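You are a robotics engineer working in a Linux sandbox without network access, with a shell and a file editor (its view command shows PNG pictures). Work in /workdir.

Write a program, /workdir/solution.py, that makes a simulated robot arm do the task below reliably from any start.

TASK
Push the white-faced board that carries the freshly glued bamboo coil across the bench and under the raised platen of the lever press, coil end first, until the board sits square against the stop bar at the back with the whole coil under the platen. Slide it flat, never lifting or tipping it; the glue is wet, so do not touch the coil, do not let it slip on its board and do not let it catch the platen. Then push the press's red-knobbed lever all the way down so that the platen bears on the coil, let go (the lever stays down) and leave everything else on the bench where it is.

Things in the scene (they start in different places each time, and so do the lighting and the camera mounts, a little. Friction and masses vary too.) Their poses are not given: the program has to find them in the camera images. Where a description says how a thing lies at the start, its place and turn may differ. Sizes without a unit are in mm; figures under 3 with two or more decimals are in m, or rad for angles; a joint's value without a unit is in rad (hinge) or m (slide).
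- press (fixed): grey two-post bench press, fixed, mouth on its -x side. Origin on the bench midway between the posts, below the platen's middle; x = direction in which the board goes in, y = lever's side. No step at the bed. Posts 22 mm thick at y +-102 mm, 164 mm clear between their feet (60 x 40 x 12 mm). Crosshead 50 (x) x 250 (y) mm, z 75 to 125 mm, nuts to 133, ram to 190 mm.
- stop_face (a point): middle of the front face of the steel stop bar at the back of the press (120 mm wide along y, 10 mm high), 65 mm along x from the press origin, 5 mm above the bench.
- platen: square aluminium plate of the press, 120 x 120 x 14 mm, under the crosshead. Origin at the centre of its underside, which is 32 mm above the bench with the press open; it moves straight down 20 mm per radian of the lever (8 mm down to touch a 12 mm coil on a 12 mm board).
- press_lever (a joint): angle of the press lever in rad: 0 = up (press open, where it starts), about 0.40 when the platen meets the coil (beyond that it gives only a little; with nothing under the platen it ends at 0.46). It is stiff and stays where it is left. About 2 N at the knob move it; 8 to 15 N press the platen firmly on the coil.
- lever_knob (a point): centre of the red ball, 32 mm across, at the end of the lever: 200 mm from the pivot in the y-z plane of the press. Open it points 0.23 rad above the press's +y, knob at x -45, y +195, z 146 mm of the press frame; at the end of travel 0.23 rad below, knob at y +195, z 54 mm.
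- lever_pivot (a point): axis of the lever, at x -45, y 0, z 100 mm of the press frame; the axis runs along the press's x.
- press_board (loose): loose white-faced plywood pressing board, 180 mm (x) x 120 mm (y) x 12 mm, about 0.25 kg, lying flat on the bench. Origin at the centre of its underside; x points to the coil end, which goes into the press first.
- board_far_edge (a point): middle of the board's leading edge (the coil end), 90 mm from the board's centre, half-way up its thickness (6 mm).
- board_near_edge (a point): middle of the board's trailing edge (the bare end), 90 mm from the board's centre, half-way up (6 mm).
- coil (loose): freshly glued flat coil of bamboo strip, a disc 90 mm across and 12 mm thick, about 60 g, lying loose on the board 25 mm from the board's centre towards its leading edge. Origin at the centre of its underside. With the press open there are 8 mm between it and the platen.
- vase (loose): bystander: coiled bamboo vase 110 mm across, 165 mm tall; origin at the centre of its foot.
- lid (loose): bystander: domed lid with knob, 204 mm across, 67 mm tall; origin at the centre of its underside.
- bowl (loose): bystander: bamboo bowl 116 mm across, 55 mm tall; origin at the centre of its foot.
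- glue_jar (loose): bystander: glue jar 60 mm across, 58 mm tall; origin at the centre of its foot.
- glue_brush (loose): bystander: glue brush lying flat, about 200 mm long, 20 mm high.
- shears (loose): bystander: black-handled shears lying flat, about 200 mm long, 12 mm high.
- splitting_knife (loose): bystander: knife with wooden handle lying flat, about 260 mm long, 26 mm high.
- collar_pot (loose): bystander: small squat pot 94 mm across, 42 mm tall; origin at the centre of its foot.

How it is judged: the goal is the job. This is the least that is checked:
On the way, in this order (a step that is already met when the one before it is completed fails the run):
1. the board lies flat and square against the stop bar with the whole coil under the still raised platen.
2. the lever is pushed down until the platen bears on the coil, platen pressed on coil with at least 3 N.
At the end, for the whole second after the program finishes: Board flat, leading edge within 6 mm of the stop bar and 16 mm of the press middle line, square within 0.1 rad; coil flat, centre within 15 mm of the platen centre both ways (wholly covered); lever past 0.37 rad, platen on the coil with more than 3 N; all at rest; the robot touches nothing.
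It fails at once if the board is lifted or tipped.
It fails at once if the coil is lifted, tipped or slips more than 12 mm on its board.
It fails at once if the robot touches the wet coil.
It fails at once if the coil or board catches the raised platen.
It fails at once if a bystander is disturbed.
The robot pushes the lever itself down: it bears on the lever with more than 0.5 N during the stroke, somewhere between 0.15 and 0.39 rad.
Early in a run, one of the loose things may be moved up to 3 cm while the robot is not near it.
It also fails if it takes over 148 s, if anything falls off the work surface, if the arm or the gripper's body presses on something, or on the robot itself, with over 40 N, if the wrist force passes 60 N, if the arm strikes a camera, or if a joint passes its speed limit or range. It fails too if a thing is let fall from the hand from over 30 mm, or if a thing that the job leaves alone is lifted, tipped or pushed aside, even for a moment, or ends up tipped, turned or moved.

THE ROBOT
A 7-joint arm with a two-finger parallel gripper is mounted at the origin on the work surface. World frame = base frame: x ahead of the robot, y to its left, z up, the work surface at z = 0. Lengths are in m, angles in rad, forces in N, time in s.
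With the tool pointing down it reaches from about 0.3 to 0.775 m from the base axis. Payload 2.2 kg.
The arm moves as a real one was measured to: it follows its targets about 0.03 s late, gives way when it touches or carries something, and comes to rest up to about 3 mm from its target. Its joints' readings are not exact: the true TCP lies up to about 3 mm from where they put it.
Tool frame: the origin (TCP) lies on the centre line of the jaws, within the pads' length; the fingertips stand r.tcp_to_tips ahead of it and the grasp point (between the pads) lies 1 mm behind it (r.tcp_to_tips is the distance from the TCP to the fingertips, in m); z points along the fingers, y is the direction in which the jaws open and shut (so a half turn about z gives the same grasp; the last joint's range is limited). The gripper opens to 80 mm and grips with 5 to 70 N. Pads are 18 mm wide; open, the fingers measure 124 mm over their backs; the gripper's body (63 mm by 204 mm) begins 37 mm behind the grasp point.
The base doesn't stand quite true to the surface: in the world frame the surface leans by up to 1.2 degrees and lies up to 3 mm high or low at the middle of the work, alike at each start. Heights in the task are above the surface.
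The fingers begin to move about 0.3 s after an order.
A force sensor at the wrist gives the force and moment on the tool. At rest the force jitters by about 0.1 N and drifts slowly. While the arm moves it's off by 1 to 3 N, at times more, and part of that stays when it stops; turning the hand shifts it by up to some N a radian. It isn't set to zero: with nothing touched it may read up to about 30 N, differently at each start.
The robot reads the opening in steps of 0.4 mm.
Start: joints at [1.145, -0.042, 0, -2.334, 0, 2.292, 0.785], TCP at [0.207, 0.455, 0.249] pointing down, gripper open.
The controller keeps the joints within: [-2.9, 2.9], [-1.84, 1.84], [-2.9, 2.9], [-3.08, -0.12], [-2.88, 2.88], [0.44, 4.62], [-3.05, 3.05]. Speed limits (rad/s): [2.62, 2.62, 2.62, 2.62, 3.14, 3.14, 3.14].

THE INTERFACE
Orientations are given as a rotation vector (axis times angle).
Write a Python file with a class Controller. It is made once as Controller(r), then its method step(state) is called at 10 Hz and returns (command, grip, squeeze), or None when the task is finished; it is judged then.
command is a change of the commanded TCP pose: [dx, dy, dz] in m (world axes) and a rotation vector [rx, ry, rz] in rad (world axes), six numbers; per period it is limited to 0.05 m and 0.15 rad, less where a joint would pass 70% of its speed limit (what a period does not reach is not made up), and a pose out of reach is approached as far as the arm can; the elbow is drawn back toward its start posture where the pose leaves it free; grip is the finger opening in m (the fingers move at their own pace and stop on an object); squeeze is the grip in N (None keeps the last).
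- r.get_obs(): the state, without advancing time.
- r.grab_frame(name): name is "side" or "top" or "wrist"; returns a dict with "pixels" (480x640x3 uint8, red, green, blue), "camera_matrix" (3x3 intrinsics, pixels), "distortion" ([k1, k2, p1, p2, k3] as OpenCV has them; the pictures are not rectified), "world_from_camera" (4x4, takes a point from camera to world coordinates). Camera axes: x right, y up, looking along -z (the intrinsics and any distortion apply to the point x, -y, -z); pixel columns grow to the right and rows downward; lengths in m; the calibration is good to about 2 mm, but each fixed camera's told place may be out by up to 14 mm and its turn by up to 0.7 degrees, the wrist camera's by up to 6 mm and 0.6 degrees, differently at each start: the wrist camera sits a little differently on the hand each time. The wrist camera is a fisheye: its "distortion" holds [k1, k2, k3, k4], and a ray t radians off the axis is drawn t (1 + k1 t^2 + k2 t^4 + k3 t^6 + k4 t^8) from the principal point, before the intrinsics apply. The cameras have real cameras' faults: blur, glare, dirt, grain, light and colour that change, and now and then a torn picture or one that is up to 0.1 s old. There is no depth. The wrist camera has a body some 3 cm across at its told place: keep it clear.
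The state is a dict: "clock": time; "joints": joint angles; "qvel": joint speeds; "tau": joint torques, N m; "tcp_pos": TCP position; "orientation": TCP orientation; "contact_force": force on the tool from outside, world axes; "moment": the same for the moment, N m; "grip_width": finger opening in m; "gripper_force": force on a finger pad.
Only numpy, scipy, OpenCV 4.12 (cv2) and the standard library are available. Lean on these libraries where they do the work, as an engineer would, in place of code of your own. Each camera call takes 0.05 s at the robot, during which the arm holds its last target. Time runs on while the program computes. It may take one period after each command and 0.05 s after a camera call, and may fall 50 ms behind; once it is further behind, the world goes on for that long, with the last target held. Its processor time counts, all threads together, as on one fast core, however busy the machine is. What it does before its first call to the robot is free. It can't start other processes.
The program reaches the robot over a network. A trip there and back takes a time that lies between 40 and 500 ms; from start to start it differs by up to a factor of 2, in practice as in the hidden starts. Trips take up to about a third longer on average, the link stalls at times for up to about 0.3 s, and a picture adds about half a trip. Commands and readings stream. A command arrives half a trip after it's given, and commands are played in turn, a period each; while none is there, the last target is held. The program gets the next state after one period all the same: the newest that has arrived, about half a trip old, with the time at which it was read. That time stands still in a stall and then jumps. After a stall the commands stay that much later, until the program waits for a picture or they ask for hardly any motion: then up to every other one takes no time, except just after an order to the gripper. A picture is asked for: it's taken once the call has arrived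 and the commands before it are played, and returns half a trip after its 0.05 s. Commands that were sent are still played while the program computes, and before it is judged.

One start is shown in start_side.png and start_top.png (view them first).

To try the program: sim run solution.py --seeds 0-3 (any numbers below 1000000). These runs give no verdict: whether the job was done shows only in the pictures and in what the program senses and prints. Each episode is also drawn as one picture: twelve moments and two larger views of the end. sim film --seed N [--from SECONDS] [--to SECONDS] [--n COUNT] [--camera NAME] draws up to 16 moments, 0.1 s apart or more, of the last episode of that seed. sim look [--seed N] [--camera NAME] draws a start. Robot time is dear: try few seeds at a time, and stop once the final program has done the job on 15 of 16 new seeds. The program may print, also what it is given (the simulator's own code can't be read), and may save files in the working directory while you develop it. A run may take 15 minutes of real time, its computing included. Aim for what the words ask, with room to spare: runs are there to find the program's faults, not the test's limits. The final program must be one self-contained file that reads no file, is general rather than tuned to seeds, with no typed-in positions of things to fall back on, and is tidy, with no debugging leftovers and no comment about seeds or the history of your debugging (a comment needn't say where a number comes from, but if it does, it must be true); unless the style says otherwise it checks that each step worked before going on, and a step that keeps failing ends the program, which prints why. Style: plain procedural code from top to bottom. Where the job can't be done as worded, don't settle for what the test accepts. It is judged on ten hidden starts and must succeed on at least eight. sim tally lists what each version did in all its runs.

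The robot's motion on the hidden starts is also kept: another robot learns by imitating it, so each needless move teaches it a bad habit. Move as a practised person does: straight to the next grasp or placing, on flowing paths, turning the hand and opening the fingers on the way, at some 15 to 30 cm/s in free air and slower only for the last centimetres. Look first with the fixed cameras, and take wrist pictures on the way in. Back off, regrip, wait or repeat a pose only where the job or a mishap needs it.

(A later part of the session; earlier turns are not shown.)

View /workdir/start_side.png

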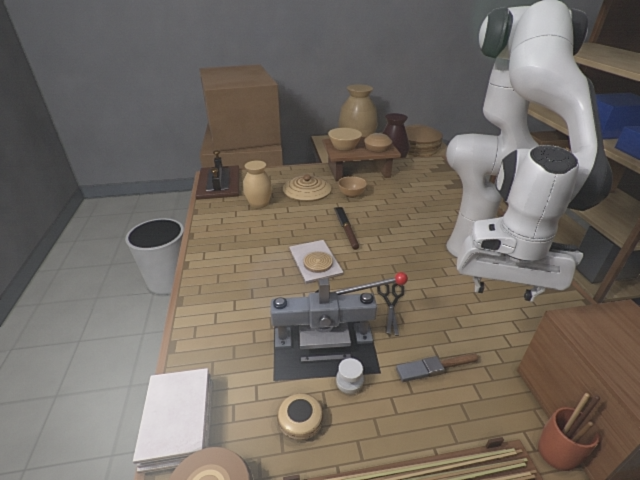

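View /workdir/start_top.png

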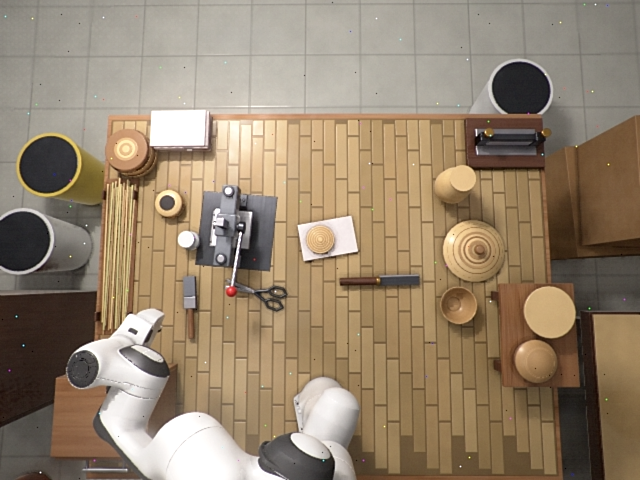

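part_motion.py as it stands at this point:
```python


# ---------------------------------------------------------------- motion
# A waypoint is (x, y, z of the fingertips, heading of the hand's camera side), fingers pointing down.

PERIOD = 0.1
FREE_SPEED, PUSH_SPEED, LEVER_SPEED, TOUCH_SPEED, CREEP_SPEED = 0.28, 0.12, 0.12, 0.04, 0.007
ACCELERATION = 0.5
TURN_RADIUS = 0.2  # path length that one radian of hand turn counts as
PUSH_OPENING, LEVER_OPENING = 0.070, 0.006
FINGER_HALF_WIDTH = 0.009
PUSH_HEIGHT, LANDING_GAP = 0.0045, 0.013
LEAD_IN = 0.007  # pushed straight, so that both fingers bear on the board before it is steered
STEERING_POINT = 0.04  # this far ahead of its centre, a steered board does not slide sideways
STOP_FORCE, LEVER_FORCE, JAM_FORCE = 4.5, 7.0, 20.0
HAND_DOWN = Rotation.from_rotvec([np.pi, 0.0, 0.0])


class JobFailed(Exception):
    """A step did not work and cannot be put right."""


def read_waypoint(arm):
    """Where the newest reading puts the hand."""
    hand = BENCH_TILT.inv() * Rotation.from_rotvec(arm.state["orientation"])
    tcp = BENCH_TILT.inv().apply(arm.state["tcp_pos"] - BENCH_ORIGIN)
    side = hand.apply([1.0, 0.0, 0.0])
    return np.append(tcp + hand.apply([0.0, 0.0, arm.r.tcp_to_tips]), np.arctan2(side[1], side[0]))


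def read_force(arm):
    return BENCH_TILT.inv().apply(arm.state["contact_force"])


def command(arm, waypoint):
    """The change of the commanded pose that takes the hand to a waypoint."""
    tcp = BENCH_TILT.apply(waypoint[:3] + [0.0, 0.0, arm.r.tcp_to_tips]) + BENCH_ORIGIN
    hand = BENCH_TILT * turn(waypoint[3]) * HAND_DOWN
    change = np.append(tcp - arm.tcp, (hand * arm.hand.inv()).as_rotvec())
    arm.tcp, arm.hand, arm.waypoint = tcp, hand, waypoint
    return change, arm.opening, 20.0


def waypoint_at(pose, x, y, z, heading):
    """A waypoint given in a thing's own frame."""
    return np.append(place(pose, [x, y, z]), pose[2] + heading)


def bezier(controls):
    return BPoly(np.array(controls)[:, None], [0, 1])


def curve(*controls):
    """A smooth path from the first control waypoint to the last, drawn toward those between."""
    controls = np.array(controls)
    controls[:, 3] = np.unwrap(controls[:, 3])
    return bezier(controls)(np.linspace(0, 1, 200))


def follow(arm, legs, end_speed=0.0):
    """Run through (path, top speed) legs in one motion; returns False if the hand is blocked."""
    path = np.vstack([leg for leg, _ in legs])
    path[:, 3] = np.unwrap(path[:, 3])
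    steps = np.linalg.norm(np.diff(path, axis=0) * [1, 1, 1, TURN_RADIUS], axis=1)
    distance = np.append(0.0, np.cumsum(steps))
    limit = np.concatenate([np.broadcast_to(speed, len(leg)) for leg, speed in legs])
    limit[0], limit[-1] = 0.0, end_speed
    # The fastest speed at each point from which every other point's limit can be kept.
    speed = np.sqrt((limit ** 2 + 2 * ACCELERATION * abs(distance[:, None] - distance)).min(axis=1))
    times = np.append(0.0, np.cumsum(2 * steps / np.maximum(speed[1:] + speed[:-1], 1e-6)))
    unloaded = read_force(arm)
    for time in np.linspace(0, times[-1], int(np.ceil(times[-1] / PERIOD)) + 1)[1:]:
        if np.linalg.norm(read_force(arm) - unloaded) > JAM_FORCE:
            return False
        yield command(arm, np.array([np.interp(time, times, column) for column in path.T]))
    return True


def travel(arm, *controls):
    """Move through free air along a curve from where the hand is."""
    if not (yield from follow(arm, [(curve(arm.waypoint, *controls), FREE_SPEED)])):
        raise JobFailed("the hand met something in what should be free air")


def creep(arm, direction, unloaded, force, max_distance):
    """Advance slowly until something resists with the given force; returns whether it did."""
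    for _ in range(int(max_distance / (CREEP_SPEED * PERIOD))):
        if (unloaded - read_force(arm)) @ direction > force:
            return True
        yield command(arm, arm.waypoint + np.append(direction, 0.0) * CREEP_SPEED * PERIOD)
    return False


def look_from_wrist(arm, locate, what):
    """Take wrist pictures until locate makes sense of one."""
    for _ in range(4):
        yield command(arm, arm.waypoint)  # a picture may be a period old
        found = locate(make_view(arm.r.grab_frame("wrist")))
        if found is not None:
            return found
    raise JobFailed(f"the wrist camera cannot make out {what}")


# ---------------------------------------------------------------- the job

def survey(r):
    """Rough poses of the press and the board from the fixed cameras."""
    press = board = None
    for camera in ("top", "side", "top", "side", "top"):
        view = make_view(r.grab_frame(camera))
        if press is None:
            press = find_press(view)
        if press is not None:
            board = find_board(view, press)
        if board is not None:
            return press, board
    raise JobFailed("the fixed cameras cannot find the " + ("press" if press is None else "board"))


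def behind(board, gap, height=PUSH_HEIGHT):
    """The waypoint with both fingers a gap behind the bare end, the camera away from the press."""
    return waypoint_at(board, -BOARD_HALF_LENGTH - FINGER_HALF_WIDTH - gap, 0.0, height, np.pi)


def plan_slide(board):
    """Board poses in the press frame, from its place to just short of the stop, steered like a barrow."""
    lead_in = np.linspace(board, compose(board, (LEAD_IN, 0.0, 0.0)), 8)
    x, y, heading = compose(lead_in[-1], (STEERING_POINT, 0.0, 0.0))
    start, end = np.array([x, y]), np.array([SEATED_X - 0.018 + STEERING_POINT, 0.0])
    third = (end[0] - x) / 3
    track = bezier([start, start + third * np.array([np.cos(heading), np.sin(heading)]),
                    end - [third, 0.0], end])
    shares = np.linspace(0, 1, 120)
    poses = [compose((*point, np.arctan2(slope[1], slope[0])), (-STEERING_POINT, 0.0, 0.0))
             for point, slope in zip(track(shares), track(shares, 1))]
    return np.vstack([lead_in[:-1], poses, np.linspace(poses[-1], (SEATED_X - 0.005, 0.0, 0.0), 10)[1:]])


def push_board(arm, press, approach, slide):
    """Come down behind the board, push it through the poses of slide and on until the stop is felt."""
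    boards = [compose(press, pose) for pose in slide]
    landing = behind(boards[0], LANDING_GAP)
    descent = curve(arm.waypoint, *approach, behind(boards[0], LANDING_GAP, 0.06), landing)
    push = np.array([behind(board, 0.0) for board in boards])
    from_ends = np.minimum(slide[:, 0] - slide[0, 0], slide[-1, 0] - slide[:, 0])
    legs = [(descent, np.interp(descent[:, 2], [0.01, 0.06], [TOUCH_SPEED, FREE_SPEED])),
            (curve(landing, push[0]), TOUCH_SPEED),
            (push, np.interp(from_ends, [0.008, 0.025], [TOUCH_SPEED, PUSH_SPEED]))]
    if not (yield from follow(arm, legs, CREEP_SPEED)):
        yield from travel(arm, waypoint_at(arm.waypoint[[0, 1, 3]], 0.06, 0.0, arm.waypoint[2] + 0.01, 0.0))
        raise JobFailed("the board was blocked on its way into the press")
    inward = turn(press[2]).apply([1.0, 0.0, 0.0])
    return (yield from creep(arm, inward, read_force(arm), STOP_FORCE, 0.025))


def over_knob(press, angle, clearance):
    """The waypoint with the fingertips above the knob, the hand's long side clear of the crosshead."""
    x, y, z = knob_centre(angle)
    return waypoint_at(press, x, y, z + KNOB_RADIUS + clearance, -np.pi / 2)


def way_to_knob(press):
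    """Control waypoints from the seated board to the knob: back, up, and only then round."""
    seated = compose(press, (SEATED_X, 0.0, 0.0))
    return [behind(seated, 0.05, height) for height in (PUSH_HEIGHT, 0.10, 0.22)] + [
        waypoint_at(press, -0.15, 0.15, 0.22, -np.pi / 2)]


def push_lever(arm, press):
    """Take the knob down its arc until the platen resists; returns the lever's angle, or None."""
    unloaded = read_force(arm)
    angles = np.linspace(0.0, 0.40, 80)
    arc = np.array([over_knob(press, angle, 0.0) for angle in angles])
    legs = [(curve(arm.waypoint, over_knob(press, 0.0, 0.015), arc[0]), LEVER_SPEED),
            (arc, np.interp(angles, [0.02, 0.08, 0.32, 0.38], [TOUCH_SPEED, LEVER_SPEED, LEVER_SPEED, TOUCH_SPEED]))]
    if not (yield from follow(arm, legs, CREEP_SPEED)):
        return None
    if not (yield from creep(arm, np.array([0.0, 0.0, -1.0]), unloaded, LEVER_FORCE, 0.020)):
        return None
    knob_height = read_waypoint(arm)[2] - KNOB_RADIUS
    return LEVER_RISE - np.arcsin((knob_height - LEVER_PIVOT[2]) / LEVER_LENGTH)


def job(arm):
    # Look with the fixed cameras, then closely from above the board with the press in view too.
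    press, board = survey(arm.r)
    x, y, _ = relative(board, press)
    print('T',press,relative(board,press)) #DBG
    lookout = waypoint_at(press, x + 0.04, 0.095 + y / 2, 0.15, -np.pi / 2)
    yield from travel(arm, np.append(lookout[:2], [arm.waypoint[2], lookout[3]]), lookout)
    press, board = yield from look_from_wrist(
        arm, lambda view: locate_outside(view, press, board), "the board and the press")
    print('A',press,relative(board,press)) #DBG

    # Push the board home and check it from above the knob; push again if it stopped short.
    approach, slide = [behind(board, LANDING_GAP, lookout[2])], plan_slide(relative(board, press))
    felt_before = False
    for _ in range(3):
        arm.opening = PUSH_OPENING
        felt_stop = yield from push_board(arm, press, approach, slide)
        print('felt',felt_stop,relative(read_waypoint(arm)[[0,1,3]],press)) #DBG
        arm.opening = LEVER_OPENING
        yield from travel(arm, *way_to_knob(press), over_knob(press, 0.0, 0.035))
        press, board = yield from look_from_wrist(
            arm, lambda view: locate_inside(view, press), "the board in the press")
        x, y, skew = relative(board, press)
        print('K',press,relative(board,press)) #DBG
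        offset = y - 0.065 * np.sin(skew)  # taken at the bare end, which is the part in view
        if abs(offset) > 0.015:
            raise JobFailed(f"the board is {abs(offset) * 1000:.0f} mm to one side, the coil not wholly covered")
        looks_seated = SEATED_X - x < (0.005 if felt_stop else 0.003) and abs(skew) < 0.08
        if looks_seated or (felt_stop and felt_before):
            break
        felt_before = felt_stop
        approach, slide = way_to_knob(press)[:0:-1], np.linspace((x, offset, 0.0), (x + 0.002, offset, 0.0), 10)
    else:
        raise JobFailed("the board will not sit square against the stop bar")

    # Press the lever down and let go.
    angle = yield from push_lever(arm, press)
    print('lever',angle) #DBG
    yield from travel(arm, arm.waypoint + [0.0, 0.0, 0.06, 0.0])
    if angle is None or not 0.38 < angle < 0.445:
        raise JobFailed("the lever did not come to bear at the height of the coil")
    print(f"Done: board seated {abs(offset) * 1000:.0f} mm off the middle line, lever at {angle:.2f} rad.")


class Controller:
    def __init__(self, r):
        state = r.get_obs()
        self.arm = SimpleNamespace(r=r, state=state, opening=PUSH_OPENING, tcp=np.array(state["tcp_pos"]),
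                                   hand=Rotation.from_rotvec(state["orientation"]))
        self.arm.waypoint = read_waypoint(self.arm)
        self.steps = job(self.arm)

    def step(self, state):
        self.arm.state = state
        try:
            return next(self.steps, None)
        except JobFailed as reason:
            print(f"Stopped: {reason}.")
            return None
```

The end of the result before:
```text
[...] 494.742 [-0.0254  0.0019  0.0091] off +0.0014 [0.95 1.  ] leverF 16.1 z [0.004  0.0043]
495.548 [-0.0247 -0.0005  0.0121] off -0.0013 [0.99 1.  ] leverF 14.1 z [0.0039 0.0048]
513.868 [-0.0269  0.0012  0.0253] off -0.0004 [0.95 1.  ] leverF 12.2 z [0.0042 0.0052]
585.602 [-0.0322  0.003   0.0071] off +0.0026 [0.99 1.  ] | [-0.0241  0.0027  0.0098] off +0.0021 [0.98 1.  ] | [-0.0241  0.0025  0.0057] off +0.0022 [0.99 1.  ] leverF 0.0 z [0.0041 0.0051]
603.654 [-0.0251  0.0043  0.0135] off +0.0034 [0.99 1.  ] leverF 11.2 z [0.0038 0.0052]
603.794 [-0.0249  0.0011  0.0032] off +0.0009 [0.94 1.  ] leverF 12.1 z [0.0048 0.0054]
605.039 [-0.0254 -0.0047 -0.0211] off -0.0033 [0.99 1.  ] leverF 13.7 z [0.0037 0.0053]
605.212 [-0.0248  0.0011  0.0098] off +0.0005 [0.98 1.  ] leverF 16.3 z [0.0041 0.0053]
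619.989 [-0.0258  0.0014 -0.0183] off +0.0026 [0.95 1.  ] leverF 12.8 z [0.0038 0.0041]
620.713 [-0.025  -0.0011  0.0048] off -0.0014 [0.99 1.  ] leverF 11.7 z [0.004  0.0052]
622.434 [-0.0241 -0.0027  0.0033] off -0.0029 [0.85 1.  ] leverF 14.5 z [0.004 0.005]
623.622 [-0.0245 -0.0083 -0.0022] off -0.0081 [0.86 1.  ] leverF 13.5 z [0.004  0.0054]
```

```bash
cd /workdir; python3 - <<'E'
s=open('part_motion.py').read()
a=s.index("PERIOD = 0.1"); b=s.index("class JobFailed")
s=s[:a]+'''PERIOD = 0.1
FREE_SPEED, WORK_SPEED, TOUCH_SPEED, CREEP_SPEED = 0.28, 0.12, 0.04, 0.007
ACCELERATION = 0.5
TURN_RADIUS = 0.2  # path length that one radian of hand turn counts as
PUSH_OPENING, LEVER_OPENING, SQUEEZE = 0.070, 0.006, 20.0
FINGER_HALF_WIDTH = 0.009
PUSH_HEIGHT = 0.0045  # fingertips above the bench
LANDING_GAP = 0.013  # fingers come down this far behind the board
LEAD_IN = 0.007  # pushed straight, so that both fingers bear on the board before it is steered
STEERING_POINT = 0.04  # this far ahead of its centre, a steered board does not slide sideways
STOP_FORCE, LEVER_FORCE, JAM_FORCE = 4.5, 6.0, 20.0  # the first two grow while a reading travels
HAND_DOWN = Rotation.from_rotvec([np.pi, 0.0, 0.0])


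'''+s[b:]
s=s.replace("PUSH_SPEED","WORK_SPEED").replace("LEVER_SPEED","WORK_SPEED").replace("arm.opening, 20.0","arm.opening, SQUEEZE")
s=s.replace("(arc, np.interp(angles, [0.02, 0.08, 0.32, 0.38], [TOUCH_SPEED, WORK_SPEED, WORK_SPEED, TOUCH_SPEED]))]","(arc, np.interp(np.minimum(angles, angles[-1] - angles), [0.02, 0.08], [TOUCH_SPEED, WORK_SPEED]))]")
a=s.index("    # Press the lever down and let go."); b=s.index("class Controller")
s=s[:a]+'''    # Press the lever down and let go.
    for _ in range(2):
        angle = yield from push_lever(arm, press)
        if angle is not None and 0.38 < angle < 0.445:
            break
        yield from travel(arm, over_knob(press, 0.0, 0.035))
    else:
        raise JobFailed("the lever does not come to bear at the height of the coil")
    yield from travel(arm, arm.waypoint + [0.0, 0.0, 0.06, 0.0])
    print(f"Done: board {(SEATED_X - x) * 1000:.1f} mm from the stop, {abs(offset) * 1000:.1f} mm off the "
          f"middle line, skew {skew:.2f} rad; lever at {angle:.2f} rad.")


'''+s[b:]
s=s.replace('''        yield from travel(arm, waypoint_at(arm.waypoint[[0, 1, 3]], 0.06, 0.0, arm.waypoint[2] + 0.01, 0.0))
''','''        x, y, z, heading = arm.waypoint
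        yield from travel(arm, waypoint_at((x, y, heading), 0.06, 0.0, z + 0.03, 0.0))
''')
s=s.replace('''        approach, slide = way_to_knob(press)[:0:-1], np.linspace((x, offset, 0.0), (x + 0.002, offset, 0.0), 10)
''','''        approach = way_to_knob(press)[:0:-1]
        slide = np.linspace((x, offset, 0.0), (x + 0.002, offset, 0.0), 10)
''')
s=s.replace('f"the board is {abs(offset) * 1000:.0f} mm to one side, the coil not wholly covered"','f"the coil is {abs(offset) * 1000:.0f} mm to one side, not wholly under the platen"')
s=s.replace('"""Come down behind the board, push it through the poses of slide and on until the stop is felt."""','"""Come down behind the board and push it through slide and on; returns whether the stop was felt."""')
open('part_motion.py','w').write(s)
E
cat part_vision.py part_motion.py | grep -v '#DBG' > solution.py; cat solution.py; awk 'length>110' solution.py; sim run solution.py --seeds 208; sim run solution.py --seeds 200
```

```text
"""Push the board with the glued coil into the lever press, then press the lever down.

All positions are in the bench frame (z = height above the bench top), in metres.
A pose is (x, y, heading).
"""
from types import SimpleNamespace

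import cv2
import numpy as np
from scipy.interpolate import BPoly
from scipy.optimize import least_squares
from scipy.spatial.transform import Rotation

# The bench top in the robot's base frame, measured by touching it with the fingertips.
BENCH_TILT = Rotation.from_rotvec([-0.0106, 0.0120, 0.0])
BENCH_ORIGIN = np.array([0.0, 0.0, 0.0083])

BOARD_HALF_LENGTH, BOARD_HALF_WIDTH, BOARD_TOP = 0.090, 0.060, 0.012
COIL_AHEAD, COIL_RADIUS = 0.025, 0.045
BED_FRONT, BED_BACK, BED_HALF_WIDTH = -0.130, 0.120, 0.124  # dark plate under the press
SEATED_X = 0.065 - BOARD_HALF_LENGTH  # board's centre in the press frame, at the stop bar
LEVER_PIVOT, LEVER_LENGTH, LEVER_RISE = np.array([-0.045, 0.0, 0.100]), 0.200, 0.23
KNOB_RADIUS = 0.016

CELL = 0.004  # grid of the template search
WRIST_CLEAR_ROWS = 275  # below this row the hand may hide the scene


# ---------------------------------------------------------------- geometry

def turn(heading):
    return Rotation.from_rotvec([0.0, 0.0, heading])


def place(pose, points):
    """Bench coordinates of points given in a thing's own frame."""
    return np.asarray(points, float) @ turn(pose[2]).as_matrix().T + [pose[0], pose[1], 0.0]


def wrap(angle):
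    return (angle + np.pi) % (2 * np.pi) - np.pi


def relative(pose, base):
    """The pose as seen from the frame of base."""
    x, y, _ = turn(-base[2]).apply([pose[0] - base[0], pose[1] - base[1], 0.0])
    return np.array([x, y, wrap(pose[2] - base[2])])


def compose(base, pose):
    """Bench pose of a pose given in the frame of base."""
    return np.append(place(base, [pose[0], pose[1], 0.0])[:2], base[2] + pose[2])


def knob_centre(angle):
    """The knob in the press frame at a given lever angle."""
    slope = LEVER_RISE - angle
    return LEVER_PIVOT + LEVER_LENGTH * np.array([0.0, np.cos(slope), np.sin(slope)])


# ---------------------------------------------------------------- vision

def make_view(frame):
    """A camera frame's calibration in the bench frame, and the colour maps searched in it."""
    red, green, blue = cv2.split(cv2.medianBlur(frame["pixels"], 3).astype(np.float32))
    pose = np.asarray(frame["world_from_camera"])
    return SimpleNamespace(
        matrix=np.asarray(frame["camera_matrix"]), distortion=np.asarray(frame["distortion"]),
        position=BENCH_TILT.inv().apply(pose[:3, 3] - BENCH_ORIGIN),
        axes=BENCH_TILT.inv().as_matrix() @ pose[:3, :3] * [1, -1, -1],
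        wood=red ** 2 - blue ** 2, blue=blue ** 2,  # in linear light, blur does not shift an edge
        warmth=(red - blue) / (red + blue + 20),  # wood is warm; board and press are not
        redness=(red - 2 * green + blue) / (red + green + 20))


def project(view, points, lift=0.0):
    """Pixels of bench points, with the camera lift higher than it is told to be."""
    points = np.asarray(points, float)
    rays = ((points.reshape(-1, 3) - view.position - [0.0, 0.0, lift]) @ view.axes)[:, None]
    rays[..., 2] = np.maximum(rays[..., 2], 1e-3)
    lens = cv2.fisheye if len(view.distortion) == 4 else cv2
    pixels, _ = lens.projectPoints(rays, np.zeros(3), np.zeros(3), view.matrix, view.distortion)
    return pixels.reshape(points.shape[:-1] + (2,))


def sample(image, pixels):
    return cv2.remap(image, pixels.astype(np.float32), None, cv2.INTER_LINEAR,
                     borderMode=cv2.BORDER_REPLICATE)


def grid(x_range, y_range, z):
    x, y = np.meshgrid(np.arange(*x_range, CELL), np.arange(*y_range, CELL))
    return np.dstack([x, y, np.full_like(x, z)])


def board_template():
    """Points in the board's frame and the warmth expected at them."""
    points = grid((-0.108, 0.109), (-0.076, 0.077), BOARD_TOP)
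    x, y = points[..., 0], points[..., 1]
    white = (abs(x) < BOARD_HALF_LENGTH) & (abs(y) < BOARD_HALF_WIDTH)
    return points, ~white | (np.hypot(x - COIL_AHEAD, y) < COIL_RADIUS)


def bed_template(back):
    """Points in the press frame, as far in as x = back, and the warmth expected at them."""
    points = grid((BED_FRONT - 0.026, back), (-0.148, 0.149), 0.0)
    x, y = points[..., 0], points[..., 1]
    return points, (x < BED_FRONT) | (x > BED_BACK) | (abs(y) > BED_HALF_WIDTH)


def search(view, template, guess, reach, swing):
    """Best match of a template within reach (m) and swing (rad) of a pose: (pose, correlation)."""
    points, expected = template
    low, high = points[0, 0], points[-1, -1]
    span = reach + np.linalg.norm(points[..., :2], axis=-1).max()
    area = grid((guess[0] - span, guess[0] + span), (guess[1] - span, guess[1] + span), low[2])
    plan = sample(view.warmth, project(view, area))
    window = grid((low[0] - reach, high[0] + reach), (low[1] - reach, high[1] + reach), low[2])
    best_pose, best_score = guess, -1.0
    for heading in guess[2] + np.linspace(-swing, swing, 2 * int(np.ceil(swing / 0.06)) + 1):
        spots = place((guess[0], guess[1], heading), window)
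        patch = sample(plan, (spots - area[0, 0])[..., :2] / CELL)
        scores = cv2.matchTemplate(patch, expected.astype(np.float32), cv2.TM_CCOEFF_NORMED)
        _, score, _, (column, row) = cv2.minMaxLoc(scores)
        if score > best_score:
            origin = spots[row, column] - turn(heading).apply(low)
            best_pose, best_score = np.append(origin[:2], heading), score
    return best_pose, best_score


def find_press(view):
    """Rough pose of the press anywhere in the arm's work area, or None."""
    square, score = search(view, bed_template(BED_BACK + 0.027), (0.55, 0.0, 0.0), 0.45, np.pi / 4)
    middle = (BED_FRONT + BED_BACK) / 2
    # The bed is square, so the red knob has to tell which side the mouth is on.
    poses = [compose(compose(square, (middle, 0.0, quarter * np.pi / 2)), (-middle, 0.0, 0.0))
             for quarter in range(4)]
    around_knob = knob_centre(0.0) + grid((-0.03, 0.031), (-0.03, 0.031), 0.0)
    reds = [np.percentile(sample(view.redness, project(view, place(pose, around_knob))), 92)
            for pose in poses]
    return poses[np.argmax(reds)] if score > 0.5 and max(reds) > 0.12 else None


def find_board(view, press):
    """Rough pose of the board on the bench in front of the press's mouth, or None."""
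    board, score = search(view, board_template(), compose(press, (-0.36, 0.0, 0.0)), 0.16, 0.7)
    return board if score > 0.5 else None


def outline(front, back, half_width, z, closed):
    """Points and outward normals along a rectangle's -x end and sides, and if closed its +x end."""
    across = np.arange(-half_width + 0.008, half_width - 0.007, 0.004)
    along = np.arange(front + 0.008, back - 0.007, 0.004)
    rows = [(front, y, z, -1, 0, 0) for y in across]
    rows += [(x, side * half_width, z, 0, side, 0) for side in (-1, 1) for x in along]
    if closed:
        rows += [(back, y, z, 1, 0, 0) for y in across]
    return np.hsplit(np.array(rows), 2)


def measure_edges(view, image, pose, edges, lift, reach):
    """Seek the steepest outward rise of image across each edge point, within reach of the model.

    Returns the model points that were seen, their pixels, and the edges' normals in the picture.
    """
    points, normals = edges
    offsets = np.linspace(-reach, reach, 41)
    lines = project(view, place(pose, points[:, None] + offsets[:, None] * normals[:, None]), lift)
    rise = cv2.GaussianBlur(np.gradient(sample(image, lines), axis=1), (0, 1), 0.0025 * 20 / reach)
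    peak = rise.argmax(axis=1)
    pixels = lines[np.arange(len(points)), peak]
    ahead = project(view, place(pose, points + 0.001 * np.cross(normals, [0, 0, 1])), lift)
    across = (ahead - lines[:, 20])[:, ::-1] * [1, -1]
    across /= np.linalg.norm(across, axis=1, keepdims=True)
    strong = rise.max(axis=1) > 0.3 * abs(np.median(rise.max(axis=1)))
    seen = strong & (peak > 0) & (peak < 40) & (pixels[:, 1] < WRIST_CLEAR_ROWS)
    return points[seen], pixels[seen], across[seen]


def fit_scene(view, press, board, board_edges):
    """Refine both poses on a wrist picture's edges, and with them the camera's height.

    Returns (press, board), or None if too little of either outline agrees with the fit.
    """
    bed_edges = outline(BED_FRONT, -0.045, BED_HALF_WIDTH, 0.0, closed=False)
    things = [(view.wood, bed_edges), (-view.blue, board_edges)]

    def misfits(values, found):
        return [((project(view, place(pose, points), values[6]) - pixels) * across).sum(axis=1)
                for pose, (points, pixels, across) in zip((values[:3], values[3:6]), found)]

    values = np.concatenate([press, board, [0.0]])
    for reach in (0.018, 0.010, 0.010):
        found = [measure_edges(view, image, pose, edges, values[6], reach)
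                 for pose, (image, edges) in zip((values[:3], values[3:6]), things)]
        if min(len(points) for points, _, _ in found) < 10:
            return None
        values = least_squares(
            lambda v: np.concatenate(misfits(v, found) + [v[6:] / 0.001]),
            values, loss="soft_l1", f_scale=0.7, x_scale=0.01, max_nfev=15).x
    support = [(abs(misfit) < 2.0).sum() / len(edges[0])
               for misfit, (_, edges) in zip(misfits(values, found), things)]
    return (values[:3], values[3:6]) if min(support) > 0.4 else None


def locate_outside(view, press, board):
    """Close poses of the press and of the board in front of it, or None."""
    press, press_score = search(view, bed_template(-0.07), press, 0.05, 0.12)
    board, board_score = search(view, board_template(), board, 0.08, 0.5)
    if min(press_score, board_score) < 0.5:
        return None
    edges = outline(-BOARD_HALF_LENGTH, BOARD_HALF_LENGTH, BOARD_HALF_WIDTH, BOARD_TOP, closed=True)
    return fit_scene(view, press, board, edges)


def locate_inside(view, press):
    """Close poses of the press and of the board's bare end sticking out of it, or None."""
    points, normals = outline(-BOARD_HALF_LENGTH, -0.04, BOARD_HALF_WIDTH, BOARD_TOP, closed=False)
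    # Glare can make one side of the bed as white as the board: use the half on the darker side.
    flanks = [grid((-0.115, -0.08), (y - 0.008, y + 0.009), 0.0) for y in (-0.09, 0.09)]
    right, left = (sample(view.blue, project(view, place(press, flank))).mean() for flank in flanks)
    half = points[:, 1] * np.sign(right - left) > -0.005
    return fit_scene(view, press, compose(press, (SEATED_X, 0.0, 0.0)), (points[half], normals[half]))


# ---------------------------------------------------------------- motion
# A waypoint is (x, y, z of the fingertips, heading of the hand's camera side), fingers pointing down.

PERIOD = 0.1
FREE_SPEED, WORK_SPEED, TOUCH_SPEED, CREEP_SPEED = 0.28, 0.12, 0.04, 0.007
ACCELERATION = 0.5
TURN_RADIUS = 0.2  # path length that one radian of hand turn counts as
PUSH_OPENING, LEVER_OPENING, SQUEEZE = 0.070, 0.006, 20.0
FINGER_HALF_WIDTH = 0.009
PUSH_HEIGHT = 0.0045  # fingertips above the bench
LANDING_GAP = 0.013  # fingers come down this far behind the board
LEAD_IN = 0.007  # pushed straight, so that both fingers bear on the board before it is steered
STEERING_POINT = 0.04  # this far ahead of its centre, a steered board does not slide sideways
STOP_FORCE, LEVER_FORCE, JAM_FORCE = 4.5, 6.0, 20.0  # the first two grow while a reading travels
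HAND_DOWN = Rotation.from_rotvec([np.pi, 0.0, 0.0])


class JobFailed(Exception):
    """A step did not work and cannot be put right."""


def read_waypoint(arm):
    """Where the newest reading puts the hand."""
    hand = BENCH_TILT.inv() * Rotation.from_rotvec(arm.state["orientation"])
    tcp = BENCH_TILT.inv().apply(arm.state["tcp_pos"] - BENCH_ORIGIN)
    side = hand.apply([1.0, 0.0, 0.0])
    return np.append(tcp + hand.apply([0.0, 0.0, arm.r.tcp_to_tips]), np.arctan2(side[1], side[0]))


def read_force(arm):
    return BENCH_TILT.inv().apply(arm.state["contact_force"])


def command(arm, waypoint):
    """The change of the commanded pose that takes the hand to a waypoint."""
    tcp = BENCH_TILT.apply(waypoint[:3] + [0.0, 0.0, arm.r.tcp_to_tips]) + BENCH_ORIGIN
    hand = BENCH_TILT * turn(waypoint[3]) * HAND_DOWN
    change = np.append(tcp - arm.tcp, (hand * arm.hand.inv()).as_rotvec())
    arm.tcp, arm.hand, arm.waypoint = tcp, hand, waypoint
    return change, arm.opening, SQUEEZE


def waypoint_at(pose, x, y, z, heading):
    """A waypoint given in a thing's own frame."""
    return np.append(place(pose, [x, y, z]), pose[2] + heading)


def bezier(controls):
    return BPoly(np.array(controls)[:, None], [0, 1])


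def curve(*controls):
    """A smooth path from the first control waypoint to the last, drawn toward those between."""
    controls = np.array(controls)
    controls[:, 3] = np.unwrap(controls[:, 3])
    return bezier(controls)(np.linspace(0, 1, 200))


def follow(arm, legs, end_speed=0.0):
    """Run through (path, top speed) legs in one motion; returns False if the hand is blocked."""
    path = np.vstack([leg for leg, _ in legs])
    path[:, 3] = np.unwrap(path[:, 3])
    steps = np.linalg.norm(np.diff(path, axis=0) * [1, 1, 1, TURN_RADIUS], axis=1)
    distance = np.append(0.0, np.cumsum(steps))
    limit = np.concatenate([np.broadcast_to(speed, len(leg)) for leg, speed in legs])
    limit[0], limit[-1] = 0.0, end_speed
    # The fastest speed at each point from which every other point's limit can be kept.
    speed = np.sqrt((limit ** 2 + 2 * ACCELERATION * abs(distance[:, None] - distance)).min(axis=1))
    times = np.append(0.0, np.cumsum(2 * steps / np.maximum(speed[1:] + speed[:-1], 1e-6)))
    unloaded = read_force(arm)
    for time in np.linspace(0, times[-1], int(np.ceil(times[-1] / PERIOD)) + 1)[1:]:
        if np.linalg.norm(read_force(arm) - unloaded) > JAM_FORCE:
            return False
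        yield command(arm, np.array([np.interp(time, times, column) for column in path.T]))
    return True


def travel(arm, *controls):
    """Move through free air along a curve from where the hand is."""
    if not (yield from follow(arm, [(curve(arm.waypoint, *controls), FREE_SPEED)])):
        raise JobFailed("the hand met something in what should be free air")


def creep(arm, direction, unloaded, force, max_distance):
    """Advance slowly until something resists with the given force; returns whether it did."""
    for _ in range(int(max_distance / (CREEP_SPEED * PERIOD))):
        if (unloaded - read_force(arm)) @ direction > force:
            return True
        yield command(arm, arm.waypoint + np.append(direction, 0.0) * CREEP_SPEED * PERIOD)
    return False


def look_from_wrist(arm, locate, what):
    """Take wrist pictures until locate makes sense of one."""
    for _ in range(4):
        yield command(arm, arm.waypoint)  # a picture may be a period old
        found = locate(make_view(arm.r.grab_frame("wrist")))
        if found is not None:
            return found
    raise JobFailed(f"the wrist camera cannot make out {what}")


# ---------------------------------------------------------------- the job

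def survey(r):
    """Rough poses of the press and the board from the fixed cameras."""
    press = board = None
    for camera in ("top", "side", "top", "side", "top"):
        view = make_view(r.grab_frame(camera))
        if press is None:
            press = find_press(view)
        if press is not None:
            board = find_board(view, press)
        if board is not None:
            return press, board
    raise JobFailed("the fixed cameras cannot find the " + ("press" if press is None else "board"))


def behind(board, gap, height=PUSH_HEIGHT):
    """The waypoint with both fingers a gap behind the bare end, the camera away from the press."""
    return waypoint_at(board, -BOARD_HALF_LENGTH - FINGER_HALF_WIDTH - gap, 0.0, height, np.pi)


def plan_slide(board):
    """Board poses in the press frame, from its place to just short of the stop, steered like a barrow."""
    lead_in = np.linspace(board, compose(board, (LEAD_IN, 0.0, 0.0)), 8)
    x, y, heading = compose(lead_in[-1], (STEERING_POINT, 0.0, 0.0))
    start, end = np.array([x, y]), np.array([SEATED_X - 0.018 + STEERING_POINT, 0.0])
    third = (end[0] - x) / 3
    track = bezier([start, start + third * np.array([np.cos(heading), np.sin(heading)]),
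                    end - [third, 0.0], end])
    shares = np.linspace(0, 1, 120)
    poses = [compose((*point, np.arctan2(slope[1], slope[0])), (-STEERING_POINT, 0.0, 0.0))
             for point, slope in zip(track(shares), track(shares, 1))]
    return np.vstack([lead_in[:-1], poses, np.linspace(poses[-1], (SEATED_X - 0.005, 0.0, 0.0), 10)[1:]])


def push_board(arm, press, approach, slide):
    """Come down behind the board and push it through slide and on; returns whether the stop was felt."""
    boards = [compose(press, pose) for pose in slide]
    landing = behind(boards[0], LANDING_GAP)
    descent = curve(arm.waypoint, *approach, behind(boards[0], LANDING_GAP, 0.06), landing)
    push = np.array([behind(board, 0.0) for board in boards])
    from_ends = np.minimum(slide[:, 0] - slide[0, 0], slide[-1, 0] - slide[:, 0])
    legs = [(descent, np.interp(descent[:, 2], [0.01, 0.06], [TOUCH_SPEED, FREE_SPEED])),
            (curve(landing, push[0]), TOUCH_SPEED),
            (push, np.interp(from_ends, [0.008, 0.025], [TOUCH_SPEED, WORK_SPEED]))]
    if not (yield from follow(arm, legs, CREEP_SPEED)):
        x, y, z, heading = arm.waypoint
        yield from travel(arm, waypoint_at((x, y, heading), 0.06, 0.0, z + 0.03, 0.0))
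        raise JobFailed("the board was blocked on its way into the press")
    inward = turn(press[2]).apply([1.0, 0.0, 0.0])
    return (yield from creep(arm, inward, read_force(arm), STOP_FORCE, 0.025))


def over_knob(press, angle, clearance):
    """The waypoint with the fingertips above the knob, the hand's long side clear of the crosshead."""
    x, y, z = knob_centre(angle)
    return waypoint_at(press, x, y, z + KNOB_RADIUS + clearance, -np.pi / 2)


def way_to_knob(press):
    """Control waypoints from the seated board to the knob: back, up, and only then round."""
    seated = compose(press, (SEATED_X, 0.0, 0.0))
    return [behind(seated, 0.05, height) for height in (PUSH_HEIGHT, 0.10, 0.22)] + [
        waypoint_at(press, -0.15, 0.15, 0.22, -np.pi / 2)]


def push_lever(arm, press):
    """Take the knob down its arc until the platen resists; returns the lever's angle, or None."""
    unloaded = read_force(arm)
    angles = np.linspace(0.0, 0.40, 80)
    arc = np.array([over_knob(press, angle, 0.0) for angle in angles])
    legs = [(curve(arm.waypoint, over_knob(press, 0.0, 0.015), arc[0]), WORK_SPEED),
            (arc, np.interp(np.minimum(angles, angles[-1] - angles), [0.02, 0.08], [TOUCH_SPEED, WORK_SPEED]))]
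    if not (yield from follow(arm, legs, CREEP_SPEED)):
        return None
    if not (yield from creep(arm, np.array([0.0, 0.0, -1.0]), unloaded, LEVER_FORCE, 0.020)):
        return None
    knob_height = read_waypoint(arm)[2] - KNOB_RADIUS
    return LEVER_RISE - np.arcsin((knob_height - LEVER_PIVOT[2]) / LEVER_LENGTH)


def job(arm):
    # Look with the fixed cameras, then closely from above the board with the press in view too.
    press, board = survey(arm.r)
    x, y, _ = relative(board, press)
    lookout = waypoint_at(press, x + 0.04, 0.095 + y / 2, 0.15, -np.pi / 2)
    yield from travel(arm, np.append(lookout[:2], [arm.waypoint[2], lookout[3]]), lookout)
    press, board = yield from look_from_wrist(
        arm, lambda view: locate_outside(view, press, board), "the board and the press")

    # Push the board home and check it from above the knob; push again if it stopped short.
    approach, slide = [behind(board, LANDING_GAP, lookout[2])], plan_slide(relative(board, press))
    felt_before = False
    for _ in range(3):
        arm.opening = PUSH_OPENING
        felt_stop = yield from push_board(arm, press, approach, slide)
        arm.opening = LEVER_OPENING
        yield from travel(arm, *way_to_knob(press), over_knob(press, 0.0, 0.035))
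        press, board = yield from look_from_wrist(
            arm, lambda view: locate_inside(view, press), "the board in the press")
        x, y, skew = relative(board, press)
        offset = y - 0.065 * np.sin(skew)  # taken at the bare end, which is the part in view
        if abs(offset) > 0.015:
            raise JobFailed(f"the coil is {abs(offset) * 1000:.0f} mm to one side, not wholly under the platen")
        looks_seated = SEATED_X - x < (0.005 if felt_stop else 0.003) and abs(skew) < 0.08
        if looks_seated or (felt_stop and felt_before):
            break
        felt_before = felt_stop
        approach = way_to_knob(press)[:0:-1]
        slide = np.linspace((x, offset, 0.0), (x + 0.002, offset, 0.0), 10)
    else:
        raise JobFailed("the board will not sit square against the stop bar")

    # Press the lever down and let go.
    for _ in range(2):
        angle = yield from push_lever(arm, press)
        if angle is not None and 0.38 < angle < 0.445:
            break
        yield from travel(arm, over_knob(press, 0.0, 0.035))
    else:
        raise JobFailed("the lever does not come to bear at the height of the coil")
    yield from travel(arm, arm.waypoint + [0.0, 0.0, 0.06, 0.0])
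    print(f"Done: board {(SEATED_X - x) * 1000:.1f} mm from the stop, {abs(offset) * 1000:.1f} mm off the "
          f"middle line, skew {skew:.2f} rad; lever at {angle:.2f} rad.")


class Controller:
    def __init__(self, r):
        state = r.get_obs()
        self.arm = SimpleNamespace(r=r, state=state, opening=PUSH_OPENING, tcp=np.array(state["tcp_pos"]),
                                   hand=Rotation.from_rotvec(state["orientation"]))
        self.arm.waypoint = read_waypoint(self.arm)
        self.steps = job(self.arm)

    def step(self, state):
        self.arm.state = state
        try:
            return next(self.steps, None)
        except JobFailed as reason:
            print(f"Stopped: {reason}.")
            return None
            (arc, np.interp(np.minimum(angles, angles[-1] - angles), [0.02, 0.08], [TOUCH_SPEED, WORK_SPEED]))]
            raise JobFailed(f"the coil is {abs(offset) * 1000:.0f} mm to one side, not wholly under the platen")
seed 208: ran (21.73 s, 0.17 s of it while the program computed)
  peaks (forces smoothed over 0.04 s; joint_speed as a share of its limit): {'wrist_N': 13.52, 'joint_speed': 0.3}
  printed:
    Done: board -0.6 mm from the stop, 4.1 mm off the middle line, skew 0.00 rad; lever at 0.41 rad.
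seed 208 drawn, picture: /workdir/pics/film_27_208.png
1 run
seed 200: ran (19.6 s, 0.16 s of it while the program computed)
  peaks (forces smoothed over 0.04 s; joint_speed as a share of its limit): {'wrist_N': 13.0, 'joint_speed': 0.31}
  printed:
    Done: board 0.3 mm from the stop, 2.7 mm off the middle line, skew 0.00 rad; lever at 0.41 rad.
seed 200 drawn, picture: /workdir/pics/film_28_200.png
1 run
```

```bash
cd /workdir; python3 - <<'E'
s=open('solution.py').read()
s=s.replace('''    legs = [(curve(arm.waypoint, over_knob(press, 0.0, 0.015), arc[0]), WORK_SPEED),
            (arc, np.interp(np.minimum(angles, angles[-1] - angles), [0.02, 0.08], [TOUCH_SPEED, WORK_SPEED]))]''','''    from_ends = np.minimum(angles, angles[-1] - angles)
    legs = [(curve(arm.waypoint, over_knob(press, 0.0, 0.015), arc[0]), WORK_SPEED),
            (arc, np.interp(from_ends, [0.02, 0.08], [TOUCH_SPEED, WORK_SPEED]))]''')
s=s.replace("mm to one side, not wholly under the platen","mm off centre, not wholly covered")
s=s.replace('"""Bench pose of a pose given in the frame of base."""','"""A pose given in the frame of base, in the frame that base itself is given in."""')
s=s.replace("        if looks_seated or (felt_stop and felt_before):\n","        if looks_seated or (felt_stop and felt_before):  # feeling the stop twice outweighs a picture\n")
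open('solution.py','w').write(s)
E
sim run solution.py --seeds 5000-5007 | grep -v -e printed
```

```text
seed 5000: ran (20.88 s, 0.16 s of it while the program computed)
  peaks (forces smoothed over 0.04 s; joint_speed as a share of its limit): {'wrist_N': 12.63, 'joint_speed': 0.33}
    Done: board 0.1 mm from the stop, 3.2 mm off the middle line, skew -0.00 rad; lever at 0.41 rad.
seed 5001: ran (20.75 s, 0.16 s of it while the program computed)
  peaks (forces smoothed over 0.04 s; joint_speed as a share of its limit): {'wrist_N': 13.55, 'joint_speed': 0.32}
    Done: board -0.8 mm from the stop, 0.6 mm off the middle line, skew 0.01 rad; lever at 0.41 rad.
seed 5002: ran (22.2 s, 0.15 s of it while the program computed)
  peaks (forces smoothed over 0.04 s; joint_speed as a share of its limit): {'wrist_N': 15.07, 'joint_speed': 0.35}
    Done: board 0.1 mm from the stop, 0.6 mm off the middle line, skew 0.00 rad; lever at 0.41 rad.
seed 5003: ran (19.95 s, 0.16 s of it while the program computed)
  peaks (forces smoothed over 0.04 s; joint_speed as a share of its limit): {'wrist_N': 13.38, 'joint_speed': 0.36}
    Done: board 0.1 mm from the stop, 2.5 mm off the middle line, skew -0.00 rad; lever at 0.41 rad.
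seed 5004: ran (20.58 s, 0.12 s of it while the program computed)
  peaks (forces smoothed over 0.04 s; joint_speed as a share of its limit): {'wrist_N': 15.23, 'joint_speed': 0.31}
    Done: board 3.2 mm from the stop, 2.2 mm off the middle line, skew -0.00 rad; lever at 0.41 rad.
seed 5005: ran (20.1 s, 0.16 s of it while the program computed)
  peaks (forces smoothed over 0.04 s; joint_speed as a share of its limit): {'wrist_N': 10.51, 'joint_speed': 0.32}
    Done: board 0.1 mm from the stop, 1.4 mm off the middle line, skew 0.01 rad; lever at 0.41 rad.
seed 5006: ran (19.33 s, 0.16 s of it while the program computed)
  peaks (forces smoothed over 0.04 s; joint_speed as a share of its limit): {'wrist_N': 11.68, 'joint_speed': 0.3}
    Done: board 0.7 mm from the stop, 0.4 mm off the middle line, skew 0.00 rad; lever at 0.41 rad.
seed 5007: ran (20.27 s, 0.13 s of it while the program computed)
  peaks (forces smoothed over 0.04 s; joint_speed as a share of its limit): {'wrist_N': 14.26, 'joint_speed': 0.33}
    Done: board 4.2 mm from the stop, 2.8 mm off the middle line, skew 0.01 rad; lever at 0.41 rad.
seed 5000 drawn, picture: /workdir/pics/film_36_5000.png
seed 5001 drawn, picture: /workdir/pics/film_36_5001.png
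seed 5002 drawn, picture: /workdir/pics/film_36_5002.png
seed 5003 drawn, picture: /workdir/pics/film_36_5003.png
seed 5004 drawn, picture: /workdir/pics/film_36_5004.png
seed 5005 drawn, picture: /workdir/pics/film_36_5005.png
seed 5006 drawn, picture: /workdir/pics/film_36_5006.png
seed 5007 drawn, picture: /workdir/pics/film_36_5007.png
8 run
```

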